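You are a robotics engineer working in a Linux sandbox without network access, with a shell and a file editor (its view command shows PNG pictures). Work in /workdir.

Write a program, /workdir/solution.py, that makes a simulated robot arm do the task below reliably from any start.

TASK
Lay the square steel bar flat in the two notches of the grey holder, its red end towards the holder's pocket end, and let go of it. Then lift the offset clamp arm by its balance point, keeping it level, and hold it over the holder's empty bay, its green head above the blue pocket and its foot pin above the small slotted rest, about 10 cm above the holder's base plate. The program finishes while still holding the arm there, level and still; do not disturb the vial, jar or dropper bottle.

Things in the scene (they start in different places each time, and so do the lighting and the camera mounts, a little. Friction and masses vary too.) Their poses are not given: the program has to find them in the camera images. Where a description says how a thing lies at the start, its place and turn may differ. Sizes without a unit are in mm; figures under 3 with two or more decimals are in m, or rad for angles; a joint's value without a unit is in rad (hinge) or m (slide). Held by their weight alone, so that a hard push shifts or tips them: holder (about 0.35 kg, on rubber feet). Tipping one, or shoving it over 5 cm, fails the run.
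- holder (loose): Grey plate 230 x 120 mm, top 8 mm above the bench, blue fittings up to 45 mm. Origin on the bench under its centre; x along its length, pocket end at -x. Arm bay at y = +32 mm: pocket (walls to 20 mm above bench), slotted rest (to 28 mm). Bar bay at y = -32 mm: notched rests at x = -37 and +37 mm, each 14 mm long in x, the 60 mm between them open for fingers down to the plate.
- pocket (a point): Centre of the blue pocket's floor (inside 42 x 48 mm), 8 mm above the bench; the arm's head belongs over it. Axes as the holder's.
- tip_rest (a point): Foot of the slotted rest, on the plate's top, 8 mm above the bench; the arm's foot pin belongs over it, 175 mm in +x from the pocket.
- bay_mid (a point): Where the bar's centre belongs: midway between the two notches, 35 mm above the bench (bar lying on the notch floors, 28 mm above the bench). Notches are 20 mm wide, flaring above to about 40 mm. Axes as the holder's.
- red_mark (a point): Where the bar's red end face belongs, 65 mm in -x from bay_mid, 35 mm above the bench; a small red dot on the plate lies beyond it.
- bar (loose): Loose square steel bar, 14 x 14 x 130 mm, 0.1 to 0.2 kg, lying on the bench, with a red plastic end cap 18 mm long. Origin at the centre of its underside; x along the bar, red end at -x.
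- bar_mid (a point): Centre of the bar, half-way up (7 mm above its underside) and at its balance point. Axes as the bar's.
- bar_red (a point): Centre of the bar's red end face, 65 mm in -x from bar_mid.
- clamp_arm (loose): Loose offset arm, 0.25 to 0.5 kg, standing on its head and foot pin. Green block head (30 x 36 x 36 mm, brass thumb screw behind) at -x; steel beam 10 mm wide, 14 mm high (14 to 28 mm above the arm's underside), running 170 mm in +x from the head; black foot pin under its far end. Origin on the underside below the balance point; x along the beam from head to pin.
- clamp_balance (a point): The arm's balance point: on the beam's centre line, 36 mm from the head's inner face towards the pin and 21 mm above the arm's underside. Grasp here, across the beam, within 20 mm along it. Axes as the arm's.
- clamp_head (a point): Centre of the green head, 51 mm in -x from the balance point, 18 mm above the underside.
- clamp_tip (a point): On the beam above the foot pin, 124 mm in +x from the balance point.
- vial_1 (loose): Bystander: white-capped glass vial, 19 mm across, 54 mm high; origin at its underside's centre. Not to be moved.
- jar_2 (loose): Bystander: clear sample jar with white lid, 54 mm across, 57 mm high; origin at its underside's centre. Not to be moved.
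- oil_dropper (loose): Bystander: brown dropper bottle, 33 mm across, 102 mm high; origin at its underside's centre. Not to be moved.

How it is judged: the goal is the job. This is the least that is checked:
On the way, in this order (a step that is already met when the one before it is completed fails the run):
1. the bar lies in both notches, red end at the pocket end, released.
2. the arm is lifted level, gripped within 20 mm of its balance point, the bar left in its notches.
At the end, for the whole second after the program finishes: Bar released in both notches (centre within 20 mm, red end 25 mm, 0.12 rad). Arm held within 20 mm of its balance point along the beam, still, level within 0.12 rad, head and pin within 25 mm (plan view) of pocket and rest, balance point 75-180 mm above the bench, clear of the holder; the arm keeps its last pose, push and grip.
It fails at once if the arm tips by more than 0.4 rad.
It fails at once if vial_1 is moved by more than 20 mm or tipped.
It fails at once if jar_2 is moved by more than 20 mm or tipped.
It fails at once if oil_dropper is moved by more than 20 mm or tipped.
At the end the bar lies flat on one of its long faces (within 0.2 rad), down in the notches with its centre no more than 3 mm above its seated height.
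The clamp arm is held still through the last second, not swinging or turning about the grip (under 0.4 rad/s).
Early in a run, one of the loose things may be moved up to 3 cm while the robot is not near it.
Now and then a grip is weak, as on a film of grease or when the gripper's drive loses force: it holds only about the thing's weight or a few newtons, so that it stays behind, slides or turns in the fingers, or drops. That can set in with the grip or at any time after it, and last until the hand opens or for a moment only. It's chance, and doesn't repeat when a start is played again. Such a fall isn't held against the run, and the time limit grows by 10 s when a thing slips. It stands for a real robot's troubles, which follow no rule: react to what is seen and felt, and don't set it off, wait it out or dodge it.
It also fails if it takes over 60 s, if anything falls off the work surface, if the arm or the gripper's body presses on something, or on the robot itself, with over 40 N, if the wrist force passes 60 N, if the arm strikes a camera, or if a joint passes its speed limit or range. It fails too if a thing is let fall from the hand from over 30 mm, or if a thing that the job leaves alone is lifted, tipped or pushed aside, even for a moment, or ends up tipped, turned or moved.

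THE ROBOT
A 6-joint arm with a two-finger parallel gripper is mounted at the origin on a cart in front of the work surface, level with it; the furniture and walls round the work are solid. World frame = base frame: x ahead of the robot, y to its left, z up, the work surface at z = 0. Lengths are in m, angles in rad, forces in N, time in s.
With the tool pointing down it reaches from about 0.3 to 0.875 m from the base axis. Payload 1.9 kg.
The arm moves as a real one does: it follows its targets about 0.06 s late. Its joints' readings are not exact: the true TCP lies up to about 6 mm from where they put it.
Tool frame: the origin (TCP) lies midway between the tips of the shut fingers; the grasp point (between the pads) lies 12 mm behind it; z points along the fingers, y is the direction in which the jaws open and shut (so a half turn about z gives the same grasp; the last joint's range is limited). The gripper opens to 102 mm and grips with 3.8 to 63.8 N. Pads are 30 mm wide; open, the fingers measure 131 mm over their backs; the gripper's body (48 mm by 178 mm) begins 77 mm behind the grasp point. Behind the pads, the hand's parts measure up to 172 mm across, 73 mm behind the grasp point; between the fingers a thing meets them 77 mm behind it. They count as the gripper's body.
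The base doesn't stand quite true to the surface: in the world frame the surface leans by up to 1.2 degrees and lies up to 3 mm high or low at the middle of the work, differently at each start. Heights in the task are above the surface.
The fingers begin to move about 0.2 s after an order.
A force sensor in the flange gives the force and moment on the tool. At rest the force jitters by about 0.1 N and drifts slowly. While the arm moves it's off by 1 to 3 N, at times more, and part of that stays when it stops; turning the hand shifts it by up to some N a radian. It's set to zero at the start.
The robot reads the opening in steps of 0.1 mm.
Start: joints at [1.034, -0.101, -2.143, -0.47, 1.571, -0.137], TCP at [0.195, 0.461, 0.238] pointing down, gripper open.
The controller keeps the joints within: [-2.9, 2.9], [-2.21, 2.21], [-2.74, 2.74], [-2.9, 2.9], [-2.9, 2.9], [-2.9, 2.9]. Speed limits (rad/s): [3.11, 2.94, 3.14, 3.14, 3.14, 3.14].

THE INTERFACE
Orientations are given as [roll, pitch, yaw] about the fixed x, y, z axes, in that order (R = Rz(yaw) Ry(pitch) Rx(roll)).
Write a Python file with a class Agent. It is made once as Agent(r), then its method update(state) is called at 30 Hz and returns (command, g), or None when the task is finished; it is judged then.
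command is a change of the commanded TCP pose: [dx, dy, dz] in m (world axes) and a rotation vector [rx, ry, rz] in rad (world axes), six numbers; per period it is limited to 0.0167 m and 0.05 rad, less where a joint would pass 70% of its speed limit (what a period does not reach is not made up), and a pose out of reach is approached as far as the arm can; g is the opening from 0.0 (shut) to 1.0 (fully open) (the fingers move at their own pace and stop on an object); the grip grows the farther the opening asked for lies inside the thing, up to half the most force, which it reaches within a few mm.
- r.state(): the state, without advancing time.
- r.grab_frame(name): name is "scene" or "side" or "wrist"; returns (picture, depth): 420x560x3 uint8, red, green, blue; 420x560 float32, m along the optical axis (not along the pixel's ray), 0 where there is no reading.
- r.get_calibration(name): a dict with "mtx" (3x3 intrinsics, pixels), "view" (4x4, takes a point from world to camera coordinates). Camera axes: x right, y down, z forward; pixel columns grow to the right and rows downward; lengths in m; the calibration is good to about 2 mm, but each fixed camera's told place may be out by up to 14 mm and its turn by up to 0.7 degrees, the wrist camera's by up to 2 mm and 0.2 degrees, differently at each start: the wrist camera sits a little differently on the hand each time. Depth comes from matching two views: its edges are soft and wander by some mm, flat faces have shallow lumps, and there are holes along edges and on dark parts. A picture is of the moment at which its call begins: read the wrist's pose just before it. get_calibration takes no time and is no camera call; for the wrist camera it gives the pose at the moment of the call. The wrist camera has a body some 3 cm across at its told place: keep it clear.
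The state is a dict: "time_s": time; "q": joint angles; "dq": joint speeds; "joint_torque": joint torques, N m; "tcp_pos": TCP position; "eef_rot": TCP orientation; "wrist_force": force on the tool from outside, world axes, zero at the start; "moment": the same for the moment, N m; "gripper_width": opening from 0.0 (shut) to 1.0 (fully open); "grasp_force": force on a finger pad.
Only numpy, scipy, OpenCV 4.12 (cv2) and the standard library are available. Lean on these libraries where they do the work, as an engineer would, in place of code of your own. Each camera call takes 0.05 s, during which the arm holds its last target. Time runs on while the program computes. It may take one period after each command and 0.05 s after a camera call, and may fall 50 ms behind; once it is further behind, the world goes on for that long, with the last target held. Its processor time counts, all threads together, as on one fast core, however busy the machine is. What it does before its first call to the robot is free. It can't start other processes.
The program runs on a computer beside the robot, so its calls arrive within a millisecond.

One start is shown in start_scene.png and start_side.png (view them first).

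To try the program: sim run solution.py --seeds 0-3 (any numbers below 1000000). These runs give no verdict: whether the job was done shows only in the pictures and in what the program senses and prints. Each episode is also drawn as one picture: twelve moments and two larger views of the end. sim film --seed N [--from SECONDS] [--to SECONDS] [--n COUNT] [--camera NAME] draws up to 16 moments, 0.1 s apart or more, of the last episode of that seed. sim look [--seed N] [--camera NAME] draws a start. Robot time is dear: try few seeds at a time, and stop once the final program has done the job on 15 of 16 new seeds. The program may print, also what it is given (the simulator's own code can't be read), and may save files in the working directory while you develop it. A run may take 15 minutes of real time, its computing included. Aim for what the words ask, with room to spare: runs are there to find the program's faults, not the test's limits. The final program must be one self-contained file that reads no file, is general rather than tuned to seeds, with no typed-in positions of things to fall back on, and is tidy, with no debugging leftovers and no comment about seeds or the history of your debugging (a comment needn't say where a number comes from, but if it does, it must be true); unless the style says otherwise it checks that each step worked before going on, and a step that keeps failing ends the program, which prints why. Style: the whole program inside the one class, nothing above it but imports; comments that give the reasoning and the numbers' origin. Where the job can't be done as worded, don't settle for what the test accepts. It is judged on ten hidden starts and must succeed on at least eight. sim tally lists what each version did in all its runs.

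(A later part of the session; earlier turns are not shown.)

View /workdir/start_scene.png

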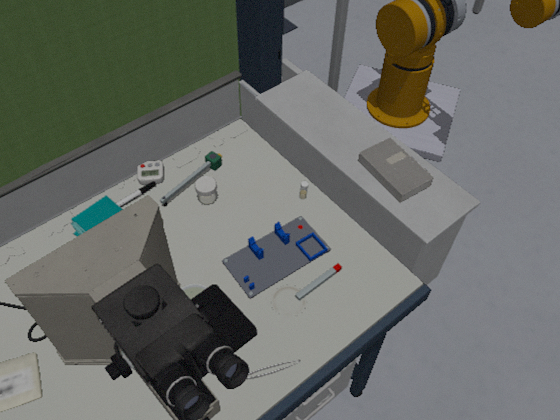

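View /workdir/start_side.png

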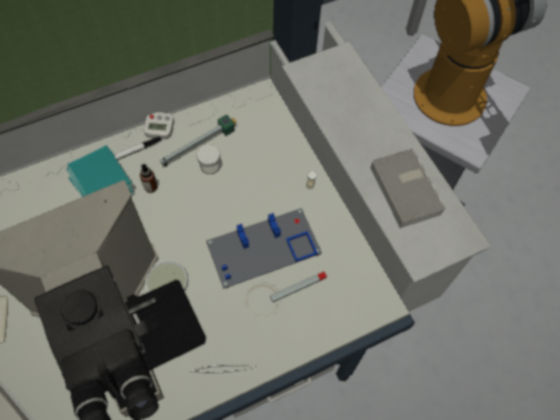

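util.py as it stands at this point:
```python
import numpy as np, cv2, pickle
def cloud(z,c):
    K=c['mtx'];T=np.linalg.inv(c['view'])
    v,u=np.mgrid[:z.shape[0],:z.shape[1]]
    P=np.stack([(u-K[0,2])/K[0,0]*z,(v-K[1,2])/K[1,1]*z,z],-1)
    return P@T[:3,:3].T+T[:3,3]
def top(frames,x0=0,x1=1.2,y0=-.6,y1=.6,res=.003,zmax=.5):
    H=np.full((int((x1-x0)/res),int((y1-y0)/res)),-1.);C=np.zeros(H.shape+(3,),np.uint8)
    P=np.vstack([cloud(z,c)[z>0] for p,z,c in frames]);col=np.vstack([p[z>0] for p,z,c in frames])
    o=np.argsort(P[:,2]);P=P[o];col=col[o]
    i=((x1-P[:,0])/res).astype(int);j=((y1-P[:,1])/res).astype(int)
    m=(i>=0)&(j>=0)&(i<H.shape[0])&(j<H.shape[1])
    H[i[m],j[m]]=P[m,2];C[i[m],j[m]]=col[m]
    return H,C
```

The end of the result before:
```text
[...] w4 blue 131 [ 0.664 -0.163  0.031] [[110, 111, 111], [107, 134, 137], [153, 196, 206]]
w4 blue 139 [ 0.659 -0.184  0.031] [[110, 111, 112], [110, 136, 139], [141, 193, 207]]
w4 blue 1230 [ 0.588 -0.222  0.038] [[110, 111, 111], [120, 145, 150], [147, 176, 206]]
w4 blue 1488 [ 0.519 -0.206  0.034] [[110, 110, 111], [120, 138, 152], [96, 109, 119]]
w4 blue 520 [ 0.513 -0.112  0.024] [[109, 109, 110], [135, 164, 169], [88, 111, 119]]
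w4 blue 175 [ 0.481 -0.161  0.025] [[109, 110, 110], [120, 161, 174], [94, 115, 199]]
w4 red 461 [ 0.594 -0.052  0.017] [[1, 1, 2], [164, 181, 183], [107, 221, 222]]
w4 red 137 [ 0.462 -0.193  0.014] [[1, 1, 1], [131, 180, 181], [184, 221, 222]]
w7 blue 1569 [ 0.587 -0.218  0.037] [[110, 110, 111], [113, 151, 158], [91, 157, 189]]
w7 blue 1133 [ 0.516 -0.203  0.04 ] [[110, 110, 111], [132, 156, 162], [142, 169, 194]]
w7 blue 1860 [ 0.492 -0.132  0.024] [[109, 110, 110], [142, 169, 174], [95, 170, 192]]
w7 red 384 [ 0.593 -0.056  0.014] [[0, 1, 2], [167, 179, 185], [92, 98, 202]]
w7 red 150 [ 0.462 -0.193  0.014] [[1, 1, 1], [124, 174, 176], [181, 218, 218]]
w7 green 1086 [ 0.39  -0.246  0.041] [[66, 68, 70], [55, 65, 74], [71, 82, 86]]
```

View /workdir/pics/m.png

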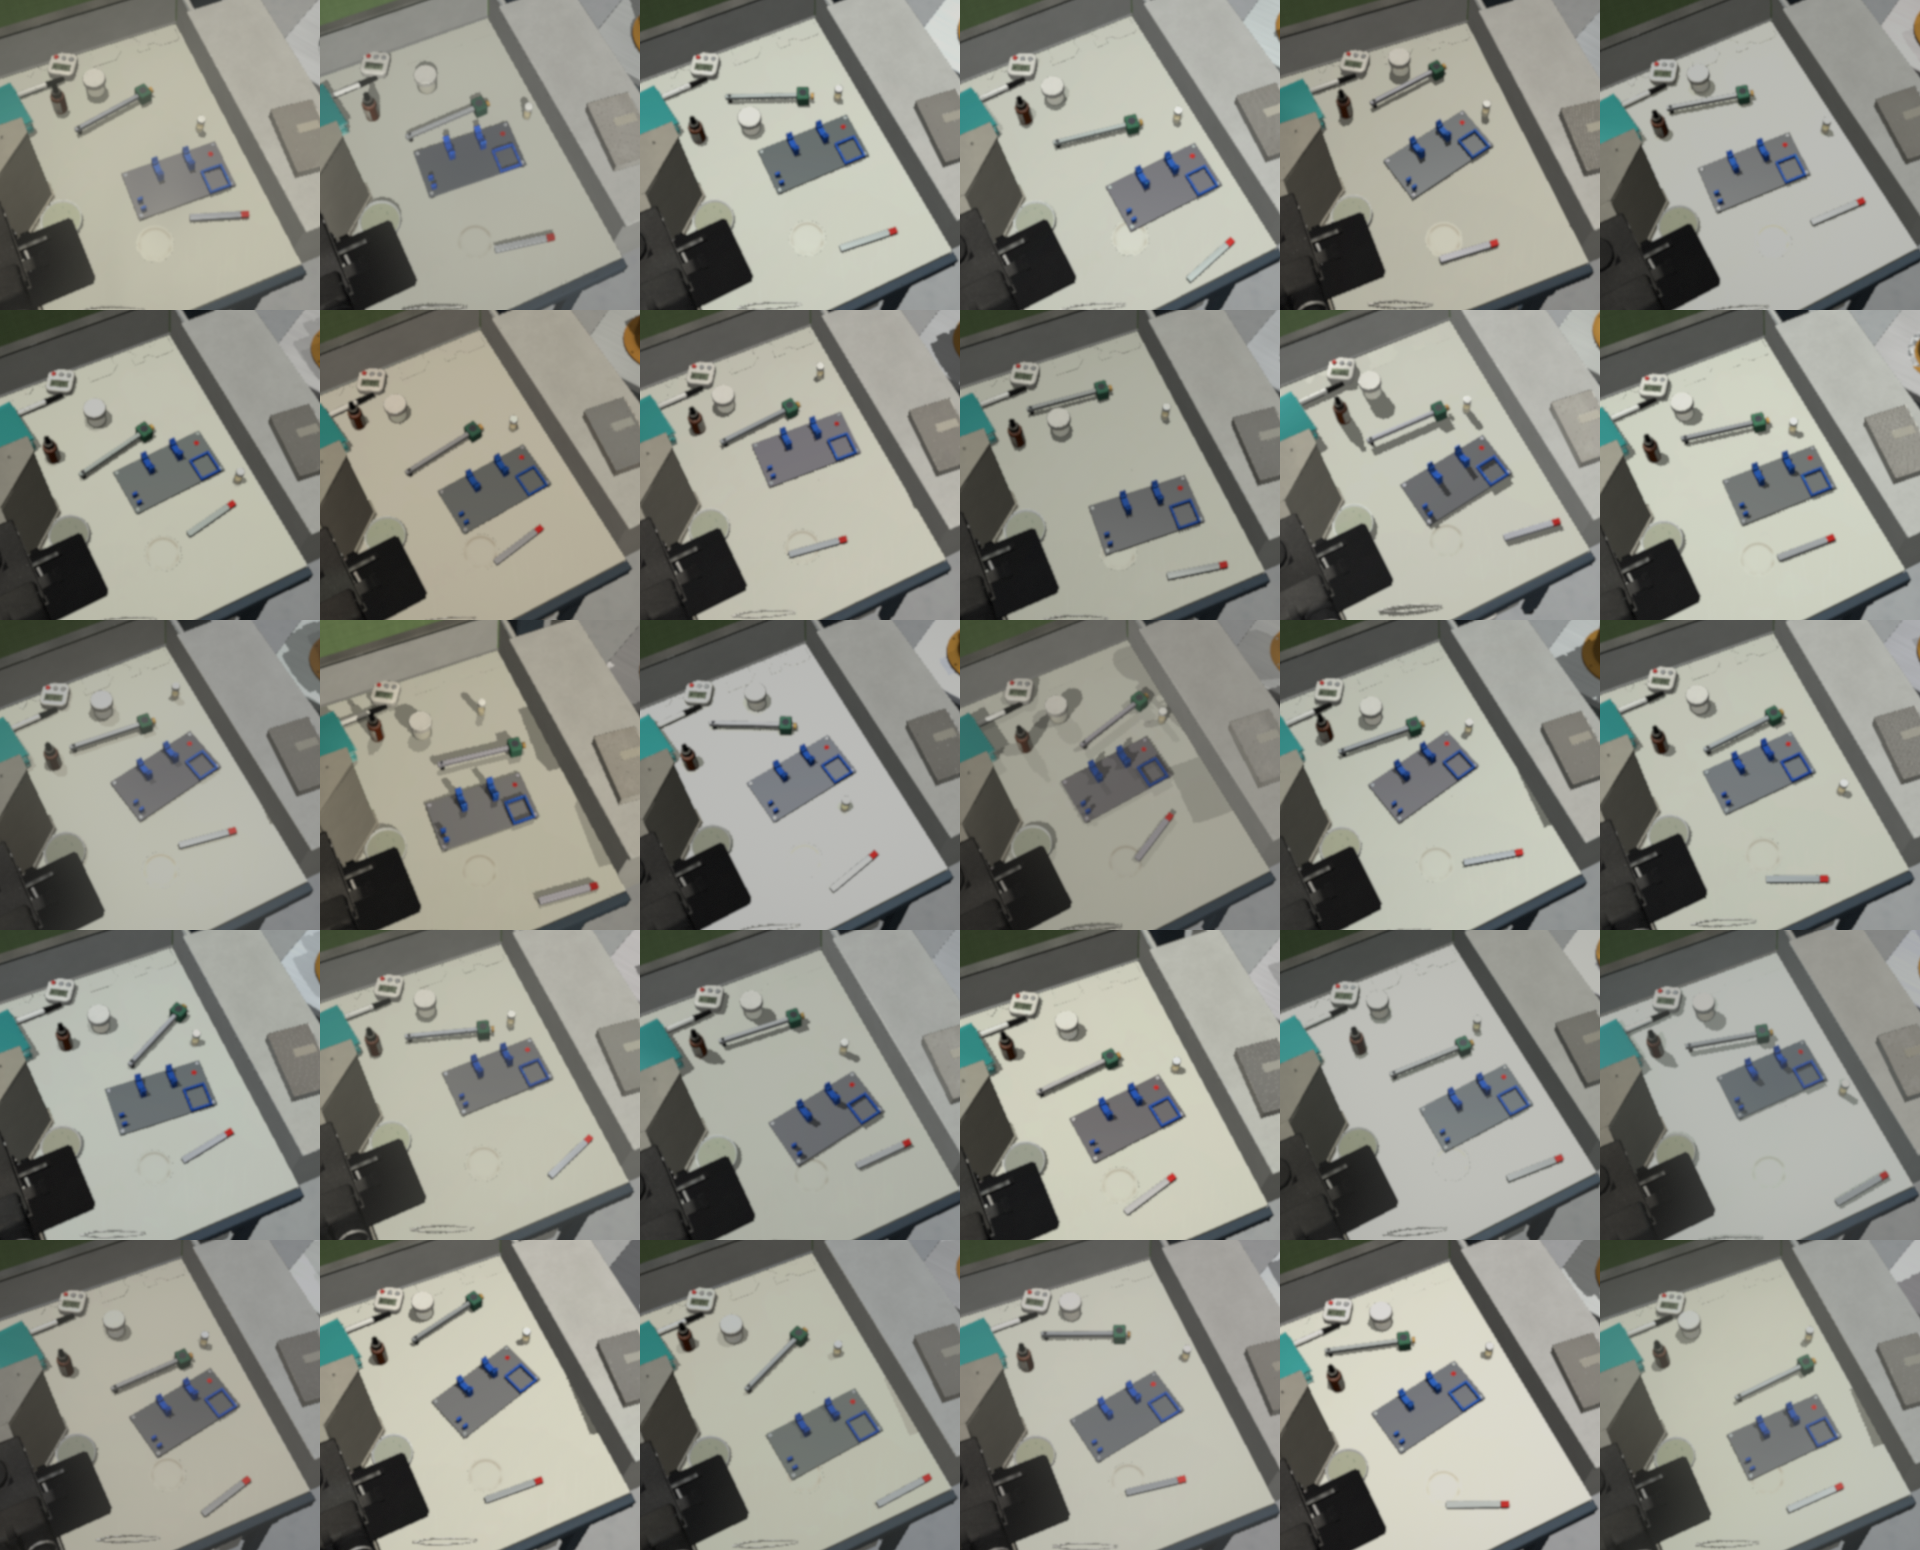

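```bash
cd /workdir; python3 -c "
from util import *
from scipy.spatial.transform import Rotation as R
F,l=pickle.load(open('d/w1.pkl','rb'))
p,z,c,st=F[3];P=cloud(z,c)
Rt=R.from_euler('xyz',st['eef_rot']).as_matrix();T=(P-st['tcp_pos'])@Rt
ok=(z>0)&(cv2.morphologyEx(z,cv2.MORPH_GRADIENT,np.ones((3,3)))<.006)
for zz in np.arange(0,-.12,-.008):
  m=ok&(abs(T[...,2]-zz+.004)<.004)&(abs(T[...,0])<.06)&(abs(T[...,1])<.12)
  if m.sum(): print(round(zz,3),T[m].min(0).round(4),T[m].max(0).round(4))
print([(round(s['time_s'],2),round(s['gripper_width'],2)) for s in l[38:70:2]])
for s in l[150:210:2]: print(round(s['time_s'],2),s['tcp_pos'].round(4),s['wrist_force'].round(2))
# holder frame picture
im=[]
for i in (4,7,0):
  p,z,c,st=F[i];P=cloud(z,c);ok=(z>0)&(cv2.morphologyEx(z,cv2.MORPH_GRADIENT,np.ones((3,3)))<.005)
  hsv=cv2.cvtColor(p,cv2.COLOR_RGB2HSV);m=ok&(hsv[...,0]>100)&(hsv[...,0]<125)&(hsv[...,1]>90)&(P[...,2]>.018)&(P[...,2]<.06)
  a=-.228;Rz=np.array([[np.cos(a),-np.sin(a)],[np.sin(a),np.cos(a)]]);Q=(P[...,:2]-[.5595,-.1823])@Rz
  k,lab=cv2.connectedComponents(m.astype(np.uint8))
  for j in range(1,k):
    if (lab==j).sum()>20: print(i,(lab==j).sum(),(np.percentile(Q[lab==j],[1,99],axis=0).T*1000).round(1).tolist())
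"
```

```text
0.0 [-0.011  -0.0312 -0.008 ] [ 0.0145  0.0273 -0.0046]
-0.008 [-0.0115 -0.0316 -0.016 ] [ 0.0147  0.029  -0.008 ]
-0.016 [-0.0115 -0.0319 -0.024 ] [ 0.0147  0.0293 -0.016 ]
-0.024 [-0.014  -0.0322 -0.032 ] [ 0.0149  0.0298 -0.024 ]
-0.032 [-0.0138 -0.0352 -0.04  ] [ 0.0151  0.0312 -0.032 ]
-0.04 [-0.0109 -0.0382 -0.048 ] [ 0.015   0.0355 -0.04  ]
-0.048 [-0.0066 -0.0389 -0.056 ] [ 0.0148  0.0371 -0.048 ]
-0.056 [-0.0013 -0.0385 -0.064 ] [ 0.015   0.0362 -0.056 ]
-0.064 [ 0.0036 -0.0376 -0.072 ] [ 0.0152  0.0356 -0.064 ]
-0.072 [ 0.0082 -0.0363 -0.0799] [ 0.0159  0.0348 -0.072 ]
-0.08 [ 0.0135 -0.0573 -0.088 ] [ 0.0189  0.056  -0.0801]
-0.088 [ 0.0176 -0.0851 -0.096 ] [ 0.0224  0.0535 -0.088 ]
-0.096 [ 0.02  -0.087 -0.104] [ 0.0239  0.0479 -0.096 ]
-0.104 [ 0.0208 -0.0817 -0.112 ] [ 0.0243  0.0417 -0.104 ]
-0.112 [ 0.0206 -0.0756 -0.12  ] [ 0.0244  0.0357 -0.112 ]
[(1.27, 1.0), (1.33, 1.0), (1.4, 1.0), (1.47, 1.0), (1.53, 1.0), (1.6, 0.9), (1.67, 0.73), (1.73, 0.55), (1.8, 0.47), (1.87, 0.46), (1.93, 0.45), (2.0, 0.45), (2.07, 0.45), (2.13, 0.45), (2.2, 0.45), (2.27, 0.45)]
5.05 [ 0.6283 -0.0424  0.1395] [-8.64  0.95 -0.45]
5.12 [ 0.6331 -0.0469  0.1243] [-7.16  0.98 -0.28]
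5.18 [ 0.637  -0.0505  0.112 ] [-7.07  1.24  0.38]
5.25 [ 0.6399 -0.0531  0.1031] [-7.4   1.77 -1.8 ]
5.32 [ 0.6418 -0.0547  0.098 ] [-7.6   1.18 -0.05]
5.38 [ 0.6433 -0.0554  0.0968] [-7.6   1.09 -0.48]
5.45 [ 0.6444 -0.0556  0.098 ] [-7.48  1.1  -0.28]
5.52 [ 0.645  -0.0558  0.0997] [-7.41  1.36  0.51]
5.58 [ 0.6454 -0.0558  0.1008] [-7.56  1.59  0.15]
5.65 [ 0.6455 -0.0558  0.1011] [-7.83  1.48 -0.33]
5.72 [ 0.6455 -0.0558  0.1011] [-7.75  1.57 -0.18]
5.83 [ 0.6455 -0.0558  0.1011] [-7.78  1.35 -0.07]
5.9 [ 0.6455 -0.0559  0.1011] [-7.92  1.61 -0.13]
5.97 [ 0.6462 -0.056   0.1008] [-8.56  1.5   0.34]
6.03 [ 0.6471 -0.056   0.098 ] [-7.4  0.7  1.9]
6.1 [ 0.647  -0.0558  0.0912] [-7.63  1.83  1.2 ]
6.17 [ 0.6461 -0.0554  0.0812] [-7.04  0.97  0.52]
6.23 [ 0.645  -0.0551  0.0703] [-7.7   2.52  0.08]
6.3 [ 0.6442 -0.0548  0.0603] [-6.95  1.33 -0.76]
6.37 [ 0.6436 -0.0546  0.0525] [-7.76  1.4  -1.2 ]
6.43 [ 0.6434 -0.0545  0.0478] [-6.82  2.26 -0.21]
6.5 [ 0.6436 -0.0545  0.0465] [-7.02  1.17 -0.47]
6.57 [ 0.6441 -0.0545  0.0472] [-7.15  1.85 -0.09]
6.63 [ 0.6445 -0.0545  0.0484] [-7.    1.45  0.19]
6.7 [ 0.6448 -0.0546  0.0491] [-7.65  1.1   0.28]
6.77 [ 0.6449 -0.0546  0.0493] [-7.33  1.35  0.24]
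6.83 [ 0.6449 -0.0546  0.0493] [-7.41  1.36 -0.11]
6.95 [ 0.6449 -0.0546  0.0493] [-7.35  1.66 -0.17]
7.02 [ 0.645  -0.0546  0.0497] [-7.01  1.29 -0.12]
7.08 [ 0.6444 -0.0551  0.0512] [-7.22  1.84 -0.22]
4 93 [[92.4, 102.4], [41.1, 45.2]]
4 89 [[91.9, 102.6], [18.9, 23.3]]
4 231 [[31.8, 43.1], [-20.8, -9.8]]
4 388 [[31.4, 42.9], [-41.8, -23.0]]
4 248 [[32.0, 42.8], [-52.5, -42.5]]
4 606 [[-42.3, -30.0], [-52.4, -22.7]]
4 195 [[-40.9, -30.3], [-20.8, -10.4]]
4 244 [[-91.0, -51.1], [42.3, 59.3]]
4 24 [[-101.3, -96.7], [4.7, 8.2]]
7 988 [[30.4, 42.5], [-53.9, -12.3]]
7 548 [[-42.6, -31.3], [-40.3, -12.2]]
7 176 [[-41.4, -31.4], [-54.8, -43.3]]
7 1000 [[-101.4, -52.0], [2.1, 58.2]]
0 26 [[92.0, 98.4], [22.1, 26.0]]
0 120 [[30.3, 40.6], [-39.9, -24.7]]
0 90 [[31.8, 41.0], [-49.1, -40.7]]
0 28 [[31.2, 39.8], [-12.2, -7.9]]
0 105 [[-42.9, -32.0], [-40.1, -25.1]]
0 85 [[-42.2, -33.5], [-49.6, -40.1]]
0 31 [[-42.5, -33.3], [-14.1, -7.9]]
0 126 [[-101.4, -53.4], [6.6, 45.4]]
0 27 [[-71.2, -54.5], [51.7, 62.9]]
0 32 [[-95.8, -75.8], [58.4, 62.3]]
0 51 [[-104.3, -100.6], [18.5, 46.2]]
```

```bash
cd /workdir; cat > solution.py <<'E'
from types import SimpleNamespace

import cv2
import numpy as np
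from scipy.optimize import least_squares
from scipy.spatial.transform import Rotation
from scipy.stats import siegelslopes


class Agent:
    """Lays the bar in the holder's notches, then holds the clamp arm over the empty bay.

    A fixed camera only says roughly where the holder is. Everything else is measured with the
    wrist camera just before it is needed: that cancels most of the joints' error and catches
    things that were moved. The job is one generator that yields a command per control period.
    Poses are 4x4 matrices; units are m, rad, N and s.
    """

    DT = 1 / 30
    TRIES = 4
    STROKE = 0.102

    # Both things are gripped by a rod 14 mm high. Their frames here lie on its axis at the
    # balance point, x along it. From the task text: `mark` is the x of the middle of the coloured
    # end, `end` the x of the other end, `drop` the axis' height above the underside.
    # Grasp choices, best first: `shifts` along the rod, `depths` of the fingertips below its axis.
    BAR = SimpleNamespace(name="bar", colour="red", width=0.014, mark=-0.056, end=0.065, drop=0.007,
                          shifts=(0, 0.005, -0.005, 0.009, -0.009), depths=(0.004, 0.001, -0.002))
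    ARM = SimpleNamespace(name="clamp arm", colour="green", width=0.010, mark=-0.051, end=0.134,
                          drop=0.021, shifts=(0, 0.004, -0.004, 0.008, -0.008),
                          depths=(0.015, 0.010, 0.006))
    HALF_ROD = 0.007

    # Blue fittings in the holder's frame as (x, y, half length, half width): two notched rests,
    # the slotted rest's two posts, four pocket walls. What the task text does not give
    # (the pocket's x, outer sizes) was measured in wrist depth pictures.
    FITTINGS = np.array([[-37, -32, 7, 23], [37, -32, 7, 23], [98, 21, 6, 3], [98, 43, 6, 3],
                         [-100, 32, 2, 28], [-54, 32, 2, 28], [-77, 6, 25, 2], [-77, 58, 25, 2]]) / 1000
    BAR_SEAT = (0.0, -0.032, 0.035)
    ARM_SEAT = (-0.077 + 0.051, 0.032, 0.008 + 0.021)  # head in the pocket, standing on the plate
    HOLD_HEIGHT = 0.100                                # the arm's underside above the plate

    # OpenCV hue range and least saturation, set well outside the values seen in the pictures.
    COLOURS = {"blue": (100, 125, 85), "red": (170, 9, 90), "green": (52, 84, 36)}

    FIRM = 16.0         # pad force of a sound grip: half of the 32 N that a shut order gives
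    VIEW_HEIGHT = 0.15  # TCP height for close looks: above every loose thing, whole rod in view

    def __init__(self, r):
        self.r = r
        self.state = None
        self.goal = None                   # the commanded TCP pose, kept by summing the commands
        self.opening = self.STROKE
        self.bench = None                  # plane z = a x + b y + c
        self.holder = None
        self.last_seen = {}                # each thing's latest resting pose
        self.obstacles = np.empty((0, 3))  # every raised point seen so far
        self.side_error = 0.0              # where the camera sees the jaws' middle, along tool y
        self.script = self.job()

    def update(self, state):
        self.state = state
        try:
            return next(self.script), self.opening / self.STROKE
        except StopIteration:
            return None
        except RuntimeError as why:
            print(f"Stopped at {state['time_s']:.1f} s: {why}")
            return None

    def say(self, text):
        print(f"{self.state['time_s']:5.1f} s  {text}")

    # ------------------------------------------------------------------ the job

    def job(self):
        self.goal = self.tcp()
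        yield from self.survey()
        for _ in range(self.TRIES):
            # A falling arm could knock the bar out, so the bar is checked before every try.
            yield from self.lay_bar()
            if (yield from self.hold_arm()):
                self.say("done: the bar is in its notches and the arm is held over its bay")
                return
        raise RuntimeError("the clamp arm could not be held over its bay")

    def survey(self):
        """Get an overview from above the holder: bench plane, holder, bar, arm and obstacles."""
        for camera in ("scene", "side"):
            view = self.grab(camera)
            p = view.points[view.valid & self.coloured(view, "blue")]
            p = p[(np.abs(p[:, 2] - 0.02) < 0.06) & (np.hypot(p[:, 0], p[:, 1]) < 0.9)]
            if len(p) > 80:
                break
        else:
            raise RuntimeError("neither fixed camera shows the holder's blue fittings")
        x, y, _ = np.median(p, axis=0)
        # Facing away from the base keeps the wrist camera clear of the ledge by the robot. At
        # 0.32 m the fingers are far above that ledge and one picture spans the work area.
        centre = self.pose((x, y, 0.32), np.arctan2(y, x))
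        for offset in ((-0.05, 0, 0), (0.02, 0, 0), (-0.05, 0.06, 0), (0, -0.06, 0)):
            yield from self.move(self.hand(centre, offset), speed=0.42)
            view = yield from self.look()
            self.remember(view)
            self.fit_holder(view)
            for thing in (self.BAR, self.ARM):
                self.find(view, thing)
            if self.holder is not None and len(self.last_seen) == 2:
                return
        raise RuntimeError("holder, bar and clamp arm were not all found")

    def lay_bar(self):
        """Return once the camera shows the bar lying released in its notches."""
        for tries_left in range(self.TRIES, -1, -1):
            bar, view = yield from self.locate(self.BAR)
            self.fit_holder(view)
            if self.seated(bar):
                self.say("the bar lies in its notches")
                return
            if not tries_left:
                raise RuntimeError("the bar could not be laid in its notches")
            grip = yield from self.pick(self.BAR, bar, view)
            if grip is None:
                continue
            # The jaws centre the bar, so any sideways offset seen is the camera mount's error.
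            self.side_error = grip[1, 3]
            # Stopping 30 mm short, 95 mm up, shows the held bar and both notches in one picture.
            if not (yield from self.carry(self.BAR, grip, self.in_holder((-0.03, -0.032, 0.095)))):
                continue
            view = yield from self.look()
            if not self.fit_holder(view):
                self.say("the holder is not where it was: putting the bar back")
                if (yield from self.carry(self.BAR, grip, self.shifted(bar, (0, 0, 0.08)))):
                    yield from self.set_down(self.BAR, grip, bar)
                yield from self.survey()
                continue
            now = self.in_hand(view, self.BAR)
            yield from self.set_down(self.BAR, grip if now is None else now, self.in_holder(self.BAR_SEAT))

    def hold_arm(self):
        """One try at lifting the arm and holding it over the bay; True if it is steady there."""
        arm, view = yield from self.locate(self.ARM)
        self.fit_holder(view)
        if abs(self.pitch(arm)) > 0.4 or not self.upright(view, arm):
            raise RuntimeError("the clamp arm has fallen over and cannot be lifted level")
        grip = yield from self.pick(self.ARM, arm, view)
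        if grip is None:
            return False
        hold = self.in_holder(np.add(self.ARM_SEAT, (0, 0, self.HOLD_HEIGHT)))
        if not (yield from self.carry(self.ARM, grip, hold)):
            return False
        # Two looks half a second apart show whether the arm is still creeping in the fingers.
        view = yield from self.look()
        first = self.in_hand(view, self.ARM)
        now = first
        if self.steady(self.ARM, grip, first, 0.004, 0.05):
            yield from self.wait(0.4)
            view = yield from self.look()
            now = self.in_hand(view, self.ARM)
            if self.steady(self.ARM, first, now, 0.001, 0.01):
                if self.bar_still_seated(view):
                    return True
                self.say("the bar is no longer seen in its notches")
        if self.holding(self.ARM):
            self.say("setting the arm down in its bay for a fresh grip")
            yield from self.set_down(self.ARM, grip if now is None else now, self.in_holder(self.ARM_SEAT))
        return False

    # ------------------------------------------------------------------ handling

    def locate(self, thing):
        """Look closely at a resting thing from above; return its pose and the view."""
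        for attempt in range(self.TRIES):
            guess = self.last_seen[thing.name]
            if attempt == 0:
                # 15 mm short of the balance point, the coloured end shows between the fingers.
                target = self.hand(guess, (-0.015, 0, 0))
                target[2, 3] = self.VIEW_HEIGHT
            else:
                target = self.hand(self.holder, (-0.06 + 0.04 * (attempt - 1), 0, 0.32))
            yield from self.travel(target)
            view = yield from self.look()
            self.remember(view)
            found = self.find(view, thing)
            if found is not None and attempt:
                target = self.hand(found, (-0.015, 0, 0))
                target[2, 3] = self.VIEW_HEIGHT
                yield from self.travel(target)
                view = yield from self.look()
                found = self.find(view, thing)
            if found is not None:
                return found, view
            self.say(f"the {thing.name} is not where it was: looking from higher up")
        raise RuntimeError(f"the {thing.name} cannot be found")

    def pick(self, thing, pose, view):
        """Grip a thing and try it with a short lift. Return its pose in the hand, or None."""
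        grasp, self.opening = self.plan_grasp(thing, pose, view)
        # The arm overshoots quick moves by some 4 mm, so the last stretch is always crept.
        if not (yield from self.move(self.shifted(grasp, (0, 0, 0.012)), speed=0.2, until=self.bump(10))):
            self.say(f"bumped into something above the {thing.name}")
            return None
        if (yield from self.creep(grasp)):
            yield from self.move(self.shifted(self.goal, (0, 0, 0.0015)))
        expected = np.linalg.inv(self.tcp()) @ pose
        self.opening = 0.0
        yield from self.jaws_stop()
        if not self.holding(thing) or self.state["grasp_force"] < self.FIRM:
            self.say(f"poor grip on the {thing.name}: {self.jaws() * 1000:.1f} mm, "
                     f"{self.state['grasp_force']:.1f} N")
            yield from self.release(thing)
            return None
        down = self.goal
        yield from self.move(self.shifted(down, (0, 0, 0.015)), speed=0.04)
        grip = self.in_hand((yield from self.look()), thing)
        if self.steady(thing, expected, grip, 0.005, 0.06):
            self.say(f"holding the {thing.name}")
            return grip
        if self.holding(thing):
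            yield from self.creep(down)
        yield from self.release(thing)
        return None

    def plan_grasp(self, thing, pose, view):
        """Choose the grasp pose and opening that keep the hand farthest from everything else."""
        local = self.into(pose, view.raised)
        own = ((np.abs(local[:, 1]) < thing.width / 2 + 0.003) & (local[:, 2] < 0.011)
               & (local[:, 0] > thing.mark - 0.02) & (local[:, 0] < thing.end + 0.01))
        # Earlier views add the tall things that the hand hides in this one.
        points = np.vstack([view.raised[~own], self.obstacles[self.obstacles[:, 2] > 0.075]])
        points = points[np.hypot(*(points - pose[:3, 3])[:, :2].T) < 0.13]
        best = None
        for shift in thing.shifts:
            for depth in thing.depths:
                grasp = self.shifted(self.hand(pose, (shift, 0, 0)), (0, 0, -depth))
                grasp[:3, 3] -= grasp[:3, 1] * self.side_error
                p = self.into(grasp, points)
                for play in (0.012, 0.008, 0.005):
                    gap = thing.width / 2 + play
                    # Half length, half width and height above the tips of the hand's parts, from
                    # the task text and wrist depth pictures: tips, fingers, body.
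                    parts = ((0.016, gap + 0.009, -0.002), (0.016, gap + 0.016, 0.028), (0.025, 0.090, 0.082))
                    room = min(np.min(np.max(np.abs(p[-p[:, 2] > z, :2]) - (x, y), axis=1), initial=0.007)
                               for x, y, z in parts)
                    score = room - 0.2 * abs(shift) + 0.25 * depth + 0.3 * play
                    if best is None or score > best[0]:
                        best = score, room, grasp, 2 * gap
        if best[1] < -0.003:
            raise RuntimeError(f"there is no room for the hand round the {thing.name}")
        return best[2:]

    def carry(self, thing, grip, target):
        """Take the held thing up, across and to `target`. False if it left the hand on the way."""
        start = self.tcp() @ grip
        # It crosses 18 mm above the highest point under its path, so that a slip is a short fall.
        top = 0.0
        for share in np.linspace(0, 1, 12):
            p = self.into(self.blend(start, target, share), self.obstacles)
            under = (np.abs(p[:, 1]) < 0.035) & (p[:, 0] > thing.mark - 0.04) & (p[:, 0] < thing.end + 0.015)
            top = np.max(self.obstacles[under, 2], initial=top)
        up, over = start.copy(), target.copy()
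        up[2, 3] = over[2, 3] = max(top + 0.018 + thing.drop + 0.008, start[2, 3])
        for pose in (up, over, target):
            if not (yield from self.move(pose @ np.linalg.inv(grip), speed=0.18, turn=0.7,
                                         until=lambda: not self.holding(thing))):
                self.say(f"the {thing.name} slipped out of the hand")
                self.last_seen[thing.name] = self.tcp() @ grip
                yield from self.wait(0.5)
                return False
        return True

    def set_down(self, thing, grip, seat):
        """Lower the held thing, level, onto `seat` and let go of it."""
        target = seat @ np.linalg.inv(grip)
        above = self.shifted(target, (0, 0, 0.024))  # clear of the notches' 17 mm high flares
        self.last_seen[thing.name] = seat
        yield from self.move(above, speed=0.12, until=self.bump(10))
        yield from self.creep(self.shifted(target, (0, 0, -0.001)))
        yield from self.release(thing)

    def release(self, thing):
        """Open just enough to come free without touching the neighbours, and go up."""
        self.opening = max(self.jaws(), thing.width) + 0.012
        yield from self.jaws_stop()
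        yield from self.move(self.shifted(self.goal, (0, 0, 0.03)), speed=0.12)

    def jaws(self):
        return self.state["gripper_width"] * self.STROKE

    def holding(self, thing):
        return self.jaws() > thing.width - 0.003

    def steady(self, thing, before, now, slide, turn):
        """Whether the grip is firm and the thing lies in the hand as it did before."""
        if now is None or not self.holding(thing):
            self.say(f"the {thing.name} is not seen in the hand")
            return False
        change = np.linalg.inv(before) @ now
        along, down, turned = abs(change[0, 3]), abs(change[2, 3]), abs(self.pitch(change))
        # The end of a rod is seen some 2 mm less surely than its top face.
        if along > slide + 0.002 or down > slide or turned > turn or self.state["grasp_force"] < self.FIRM:
            self.say(f"weak grip on the {thing.name}: slid {np.hypot(along, down) * 1000:.1f} mm, "
                     f"turned {turned:.3f} rad, {self.state['grasp_force']:.1f} N")
            return False
        return True

    # ------------------------------------------------------------------ motion

    def step(self, pose):
        turn = Rotation.from_matrix(pose[:3, :3] @ self.goal[:3, :3].T).as_rotvec()
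        command = np.r_[pose[:3, 3] - self.goal[:3, 3], turn]
        self.goal = pose
        return command

    def wait(self, seconds):
        for _ in range(round(seconds / self.DT)):
            yield np.zeros(6)

    def move(self, target, speed=0.3, turn=1.0, until=None):
        """Go straight to a pose at the given peak speeds. False if `until` cut the move short."""
        start = self.goal
        length = np.linalg.norm(target[:3, 3] - start[:3, 3])
        angle = Rotation.from_matrix(target[:3, :3] @ start[:3, :3].T).magnitude()
        # A half cosine peaks at pi/2 times its mean speed; the root keeps it under 0.8 m/s^2.
        seconds = max(np.pi / 2 * max(length / speed, angle / turn), np.pi * np.sqrt(length / 1.6))
        steps = max(1, int(np.ceil(seconds / self.DT)))
        for i in range(1, steps + 1):
            if until is not None and until():
                return False
            yield self.step(self.blend(start, target, (1 - np.cos(np.pi * i / steps)) / 2))
        return True

    def travel(self, target):
        """Move the empty hand: straight up to viewing height first, then across."""
        if self.goal[2, 3] < self.VIEW_HEIGHT - 0.01:
            yield from self.move(self.shifted(self.goal, (0, 0, self.VIEW_HEIGHT - self.goal[2, 3])))
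        self.opening = self.STROKE
        yield from self.move(target)

    def creep(self, target):
        """Descend slowly to a pose, steering out the servo's error. True if it touched first."""
        yield from self.wait(0.25)
        rest = self.state["wrist_force"][2]
        for _ in range(150):
            error = target[:3, 3] - self.state["tcp_pos"]
            if self.state["wrist_force"][2] - rest > 4.0:  # above the sensor's 1 to 3 N in motion
                return True
            if error[2] > -0.0005:
                break
            speed = np.clip(-4 * error[2], 0.008, 0.035)
            yield self.step(self.shifted(self.goal, np.r_[0.08 * error[:2], -speed * self.DT]))
        return False

    def bump(self, limit):
        """A test for a push on the hand of over `limit` N since now."""
        rest = self.state["wrist_force"].copy()
        return lambda: np.linalg.norm(self.state["wrist_force"] - rest) > limit

    def jaws_stop(self):
        yield from self.wait(0.35)  # the fingers start 0.2 s after an order
        for _ in range(20):
            before = self.jaws(), self.state["grasp_force"]
            yield from self.wait(0.1)
            if abs(self.jaws() - before[0]) < 0.0003 and abs(self.state["grasp_force"] - before[1]) < 2:
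                return

    # ------------------------------------------------------------------ seeing

    def grab(self, camera):
        """A colour picture with a world point for each pixel."""
        calibration = self.r.get_calibration(camera)
        picture, depth = self.r.grab_frame(camera)
        depth = cv2.medianBlur(depth, 3)  # fills one-pixel holes
        k = calibration["mtx"]
        v, u = np.indices(depth.shape)
        rays = np.dstack([(u - k[0, 2]) / k[0, 0], (v - k[1, 2]) / k[1, 1], np.ones(depth.shape)])
        return SimpleNamespace(hsv=cv2.cvtColor(picture, cv2.COLOR_RGB2HSV), depth=depth, valid=depth > 0,
                               points=self.into(calibration["view"], rays * depth[..., None]), focal=k[0, 0])

    def look(self):
        """Let the arm come to rest, then take a wrist view with heights above the bench."""
        yield from self.wait(0.3)
        tcp = self.tcp()
        view = self.grab("wrist")
        view.tcp = tcp
        x, y, z = np.abs(self.into(tcp, view.points) - (0, 0, -0.1)).transpose(2, 0, 1)
        hand = view.valid & (z < 0.102) & (x < np.where(z < 0.03, 0.05, 0.019)) & (y < 0.1)
        view.valid &= cv2.dilate(hand.astype(np.uint8), np.ones((9, 9))) == 0

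        # The bench plane is refitted in each view, as the joints' error varies with the pose.
        p = view.points[::5, ::5][view.valid[::5, ::5]]
        rows = np.c_[p[:, :2], np.ones(len(p))]
        first = self.bench is None
        plane = np.zeros(3) if first else self.bench
        for band in (0.025, 0.012, 0.006, 0.003, 0.002) if first else (0.004, 0.003, 0.002):
            near = np.abs(p[:, 2] - rows @ plane) < band
            if near.sum() > 500:
                plane = np.linalg.lstsq(rows[near], p[near, 2], rcond=None)[0]
        self.bench = plane
        view.height = (view.points[..., 2] - view.points[..., :2] @ plane[:2] - plane[2]).astype(np.float32)

        # Soft depth edges leave points in mid-air; `solid` keeps only surfaces facing the camera.
        step = cv2.morphologyEx(view.depth, cv2.MORPH_GRADIENT, np.ones((3, 3)))
        view.solid = view.valid & (step < 0.002 + 0.012 * view.depth)
        view.raised = view.points[::2, ::2][(view.solid & (view.height > 0.005))[::2, ::2]]

        # Rods are what a morphological opening some 35 mm wide takes off the height picture.
        size = int(0.035 * view.focal / (tcp[2, 3] + 0.15)) | 1
        kernel = np.ones((size, size))
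        ground = cv2.erode(np.where(view.valid, np.maximum(view.height, 0), 1).astype(np.float32), kernel)
        thin = view.height - cv2.dilate(np.where(ground < 1, ground, 0).astype(np.float32), kernel) > 0.007
        view.rods = view.points[view.valid & thin & ~self.coloured(view, "blue")]
        return view

    def coloured(self, view, colour):
        low, high, saturation = self.COLOURS[colour]
        hue = view.hsv[..., 0].astype(int)
        return ((hue - low) % 180 <= (high - low) % 180) & (view.hsv[..., 1] > saturation) & (view.hsv[..., 2] > 25)

    def remember(self, view):
        points = np.vstack([self.obstacles, view.raised])
        cells = np.floor(points / 0.004).astype(np.int64) @ (1 << 40, 1 << 20, 1)
        self.obstacles = points[np.unique(cells, return_index=True)[1]]

    def fit_holder(self, view):
        """Update the holder's pose from the tops of its blue fittings. False if they do not fit."""
        p = view.points[view.solid & self.coloured(view, "blue") & (view.height > 0.016) & (view.height < 0.05)]
        if len(p) < 150:
            return False
        p = p[::len(p) // 800 + 1, :2]

        def outside(guess, points, inset=0.0):
            c, s = np.cos(guess[2]), np.sin(guess[2])
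            local = (points - guess[:2]) @ np.array([[c, -s], [s, c]])
            excess = np.abs(local[:, None] - self.FITTINGS[:, :2]) - (self.FITTINGS[:, 2:] - inset)
            return np.linalg.norm(np.maximum(excess, 0), axis=2).min(axis=1)

        # Coarse search: match the fittings' plan, turned in steps, to a 2 mm map of the blue points.
        cell, reach = 0.002, 65
        known = self.holder is not None
        centre = self.holder[:2, 3] if known else np.median(p, axis=0)
        yaws = self.yaw(self.holder) + np.arange(-0.3, 0.31, 0.06) if known else np.arange(-np.pi, np.pi, 0.07)
        slack = 25 if known else 45
        edges = (np.arange(-reach - slack, reach + slack + 2) - 0.5) * cell
        blue = np.histogram2d(*(p - centre).T, bins=(edges, edges))[0].astype(np.float32)
        grid = (np.indices((2 * reach + 1,) * 2).reshape(2, -1).T - reach) * cell
        plan = np.exp(-(outside(np.zeros(3), grid) / 0.004) ** 2).reshape(2 * reach + 1, -1).astype(np.float32)
        matches = []
        for yaw in yaws:
            turned = cv2.warpAffine(plan, cv2.getRotationMatrix2D((reach, reach), np.degrees(yaw), 1), plan.shape)
            _, score, _, (j, i) = cv2.minMaxLoc(cv2.matchTemplate(blue, turned, cv2.TM_CCORR))
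            matches.append((score, *(centre + (np.array([i, j]) - slack) * cell), yaw))
        # Fine fit to slightly shrunk outlines, so that points along both edges pull it to the middle.
        fit = least_squares(outside, max(matches)[1:], args=(p, 0.0015), loss="soft_l1", f_scale=0.001,
                            x_scale=(1, 1, 10), max_nfev=25).x
        good = p[outside(fit, p) < 0.002]
        # Seeing less than both notched rests (74 mm apart) would leave the turn uncertain.
        if len(good) < 0.75 * len(p) or np.ptp(good @ (np.cos(fit[2]), np.sin(fit[2]))) < 0.065:
            return False
        self.holder = self.pose((fit[0], fit[1], self.bench @ (fit[0], fit[1], 1)), fit[2])
        return True

    def find(self, view, thing):
        """The pose of a resting thing: a blob of its colour with a rod of the right length on it."""
        mask = view.valid & self.coloured(view, thing.colour) & (view.height > 0.010) & (view.height < 0.09)
        count, labels, stats, _ = cv2.connectedComponentsWithStats(
            cv2.morphologyEx(mask.astype(np.uint8), cv2.MORPH_CLOSE, np.ones((3, 3))))
        for label in sorted(range(1, count), key=lambda i: -stats[i, cv2.CC_STAT_AREA])[:6]:
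            blob = view.points[mask & (labels == label)]
            if len(blob) < 25:
                break
            low, high = np.percentile(blob, (3, 97), axis=0)
            if np.max(high - low) > 0.07:
                continue
            mark = (low + high) / 2
            pose = self.trace(view.rods, thing, mark, thing.mark, np.arange(-np.pi, np.pi, 0.035))
            if pose is not None and np.linalg.norm(self.into(pose, mark) - (thing.mark, 0, 0.004)) < 0.018:
                self.last_seen[thing.name] = pose
                return pose
        return None

    def trace(self, points, thing, start, start_x, yaws):
        """Follow a rod from `start`, about `start_x` along it, to its plain end; return its pose."""
        length = thing.end - start_x
        p = points - start
        distance = np.hypot(p[:, 0], p[:, 1])
        p = p[(distance > 0.022) & (distance < length + 0.03) & (np.abs(p[:, 2]) < 0.02 + 0.6 * distance)]
        if len(p) < 60:
            return None
        # Direction: the ray from the start along which most 4 mm stretches hold a point.
        few = p[::len(p) // 2500 + 1]
        along, across = (few[:, :2] @ np.array(axis) for axis in
                         ((np.cos(yaws), np.sin(yaws)), (-np.sin(yaws), np.cos(yaws))))
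        on_ray = (np.abs(across) < 0.005) & (along > 0) & (along < length)
        votes = [len(np.unique(along[on, i] // 0.004)) + on.mean() for i, on in enumerate(on_ray.T)]
        frame = self.pose(np.zeros(3), yaws[np.argmax(votes)])
        # Refine: fit robust lines to the height and to the middle of the top face, slice by slice.
        for band in (0.014, 0.011):
            q = self.into(frame, p)
            q = q[(np.abs(q[:, 1]) < band) & (q[:, 0] > 0)]
            slices = []
            for x in np.arange(0.026, length - 0.004, 0.004):
                part = q[np.abs(q[:, 0] - x) < 0.002]
                if len(part) > 5:
                    face = part[part[:, 2] > np.sort(part[:, 2])[int(0.8 * len(part))] - 0.002]
                    slices.append((x, (face[:, 1].min() + face[:, 1].max()) / 2, np.median(face[:, 2])))
            if len(slices) < max(4, 0.5 * (length - 0.03) / 0.004):
                return None
            x, y, z = np.transpose(slices)
            (dy, y0), (dz, z0) = siegelslopes(y, x), siegelslopes(z, x)
            frame = frame @ self.pose((0, y0, z0), np.arctan(dy), np.arctan(dz))
        # The end is where the top face first breaks off in the rod's last stretch.
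        q = self.into(frame, p)
        x = np.sort(q[(np.abs(q[:, 1]) < thing.width / 2) & (np.abs(q[:, 2]) < 0.003) & (q[:, 0] > length - 0.025), 0])
        if len(x) < 10:
            return None
        end = x[np.argmax(np.diff(x, append=np.inf) > 0.005)]
        return frame @ self.pose((end - thing.end, 0, -self.HALF_ROD), 0)

    def in_hand(self, view, thing):
        """The held thing's pose in the tool frame, from the part of it ahead of the fingers."""
        p = self.into(view.tcp, view.rods)
        ahead = view.rods[(p[:, 0] > 0) & (np.abs(p[:, 1]) < 0.02)]
        pose = self.trace(ahead, thing, view.tcp[:3, 3] + (0, 0, 0.012), 0.0, np.array([self.yaw(view.tcp)]))
        if pose is None:
            return None
        grip = np.linalg.inv(view.tcp) @ pose
        return grip if np.all(np.abs(grip[:3, 3]) < (0.025, 0.006, 0.03)) else None

    def upright(self, view, arm):
        """Standing, the head's top is 15 mm above the beam's axis; on its side it is 20 mm."""
        p = self.into(arm, view.points[view.solid & self.coloured(view, "green")])
        head = p[np.hypot(p[:, 0] - self.ARM.mark, p[:, 1]) < 0.025, 2]
        return len(head) > 0 and np.percentile(head, 70) < 0.018

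    def seated(self, bar):
        """Whether the bar lies down in both notches, the right way round, well within tolerance."""
        error = np.linalg.inv(self.in_holder(self.BAR_SEAT)) @ bar
        return (np.all(np.abs(error[:3, 3]) < (0.014, 0.007, 0.003))
                and abs(self.yaw(error)) < 0.1 and abs(self.pitch(error)) < 0.06)

    def bar_still_seated(self, view):
        """Check the bar by its middle and plain end: from over the bay the hand hides the red one."""
        seat = self.in_holder(self.BAR_SEAT)
        bar = self.trace(view.rods, self.BAR, (seat @ (-0.03, 0, self.HALF_ROD, 1))[:3], -0.03,
                         np.array([self.yaw(seat)]))
        return bar is not None and self.seated(bar)

    # ------------------------------------------------------------------ poses

    @staticmethod
    def pose(position, yaw, pitch=0.0):
        """A frame whose x points along `yaw` and rises by `pitch`."""
        result = np.eye(4)
        result[:3, :3] = Rotation.from_euler("xyz", (0, -pitch, yaw)).as_matrix()
        result[:3, 3] = position
        return result

    def hand(self, frame, offset):
        """The tool pointing down at a point of `frame`, with its x and camera along the frame's x."""
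        return self.pose((frame @ (*offset, 1))[:3], self.yaw(frame)) @ np.diag([1.0, -1, -1, 1])

    def in_holder(self, point):
        """A frame at a point of the holder, with the holder's x, following the bench's lean."""
        yaw = self.yaw(self.holder)
        position = (self.holder @ (*point, 1))[:3]
        position[2] = self.bench @ (*position[:2], 1) + point[2]
        return self.pose(position, yaw, self.bench[:2] @ (np.cos(yaw), np.sin(yaw)))

    def tcp(self):
        result = np.eye(4)
        result[:3, :3] = Rotation.from_euler("xyz", self.state["eef_rot"]).as_matrix()
        result[:3, 3] = self.state["tcp_pos"]
        return result

    @staticmethod
    def yaw(pose):
        return np.arctan2(pose[1, 0], pose[0, 0])

    @staticmethod
    def pitch(pose):
        return np.arcsin(np.clip(pose[2, 0], -1, 1))

    @staticmethod
    def into(pose, points):
        return (points - pose[:3, 3]) @ pose[:3, :3]

    @staticmethod
    def shifted(pose, offset):
        result = pose.copy()
        result[:3, 3] += offset
        return result

    @staticmethod
    def blend(a, b, share):
        turn = Rotation.from_matrix(b[:3, :3] @ a[:3, :3].T).as_rotvec()
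        result = a + share * (b - a)
        result[:3, :3] = Rotation.from_rotvec(share * turn).as_matrix() @ a[:3, :3]
        return result
E
sed -i 's|points=self.into(calibration\["view"\], rays \* depth\[..., None\]), focal=k\[0, 0\])|points=self.into(calibration["view"], rays * depth[..., None]), focal=k[0, 0])|' solution.py
cat > off.py <<'E'
import pickle,time,numpy as np
from solution import Agent
F,l=pickle.load(open('d/w1.pkl','rb'))
class R:
    def get_calibration(s,n): return s.f[2]
    def grab_frame(s,n): return s.f[0],s.f[1]
r=R();a=Agent(r)
def drive(g):
    try:
        while 1: next(g)
    except StopIteration as e: return e.value
f=lambda P: None if P is None else np.r_[P[:3,3]*1000,a.yaw(P)*1000,a.pitch(P)*1000].round(1)
np.set_printoptions(suppress=True)
for i in (0,1,2,3,4,7,10):
    r.f=F[i];a.state=F[i][3];t=time.time();v=drive(a.look());t1=time.time()
    ok=a.fit_holder(v);t2=time.time();b=a.find(v,a.BAR);c=a.find(v,a.ARM);t3=time.time()
    print(i,ok,f(a.holder),f(b),f(c),np.diff([t,t1,t2,t3]).round(2))
    a.remember(v)
    if c is not None:
        p=a.into(c,v.points[v.solid&a.coloured(v,'green')]);p=p[p[:,2]>.012];print(np.percentile(p,[1,70,99],axis=0).round(4),a.upright(v,c))
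        g,o=a.plan_grasp(a.ARM,c,v);print(f(g),o,time.time()-t3)
E
python3 off.py
```

```text
0 True [ 558.9 -178.8    2.9 -218.8   -0. ] None None [0.04 0.16 0.02]
1 True [ 560.6 -178.8    3.2 -233.1   -0. ] None None [0.02 0.03 0.01]
2 False [ 560.6 -178.8    3.2 -233.1   -0. ] None None [0.02 0.03 0.01]
3 True [ 560.4 -180.3    3.6 -226.2   -0. ] None None [0.01 0.03 0.01]
4 True [ 560.  -182.5    4.  -223.6   -0. ] None None [0.01 0.03 0.01]
7 True [ 559.1 -184.7    4.4 -234.2   -0. ] None None [0.02 0.03 0.02]
10 True [ 559.  -184.9    4.3 -234.8   -0. ] None None [0.02 0.03 0.  ]
```

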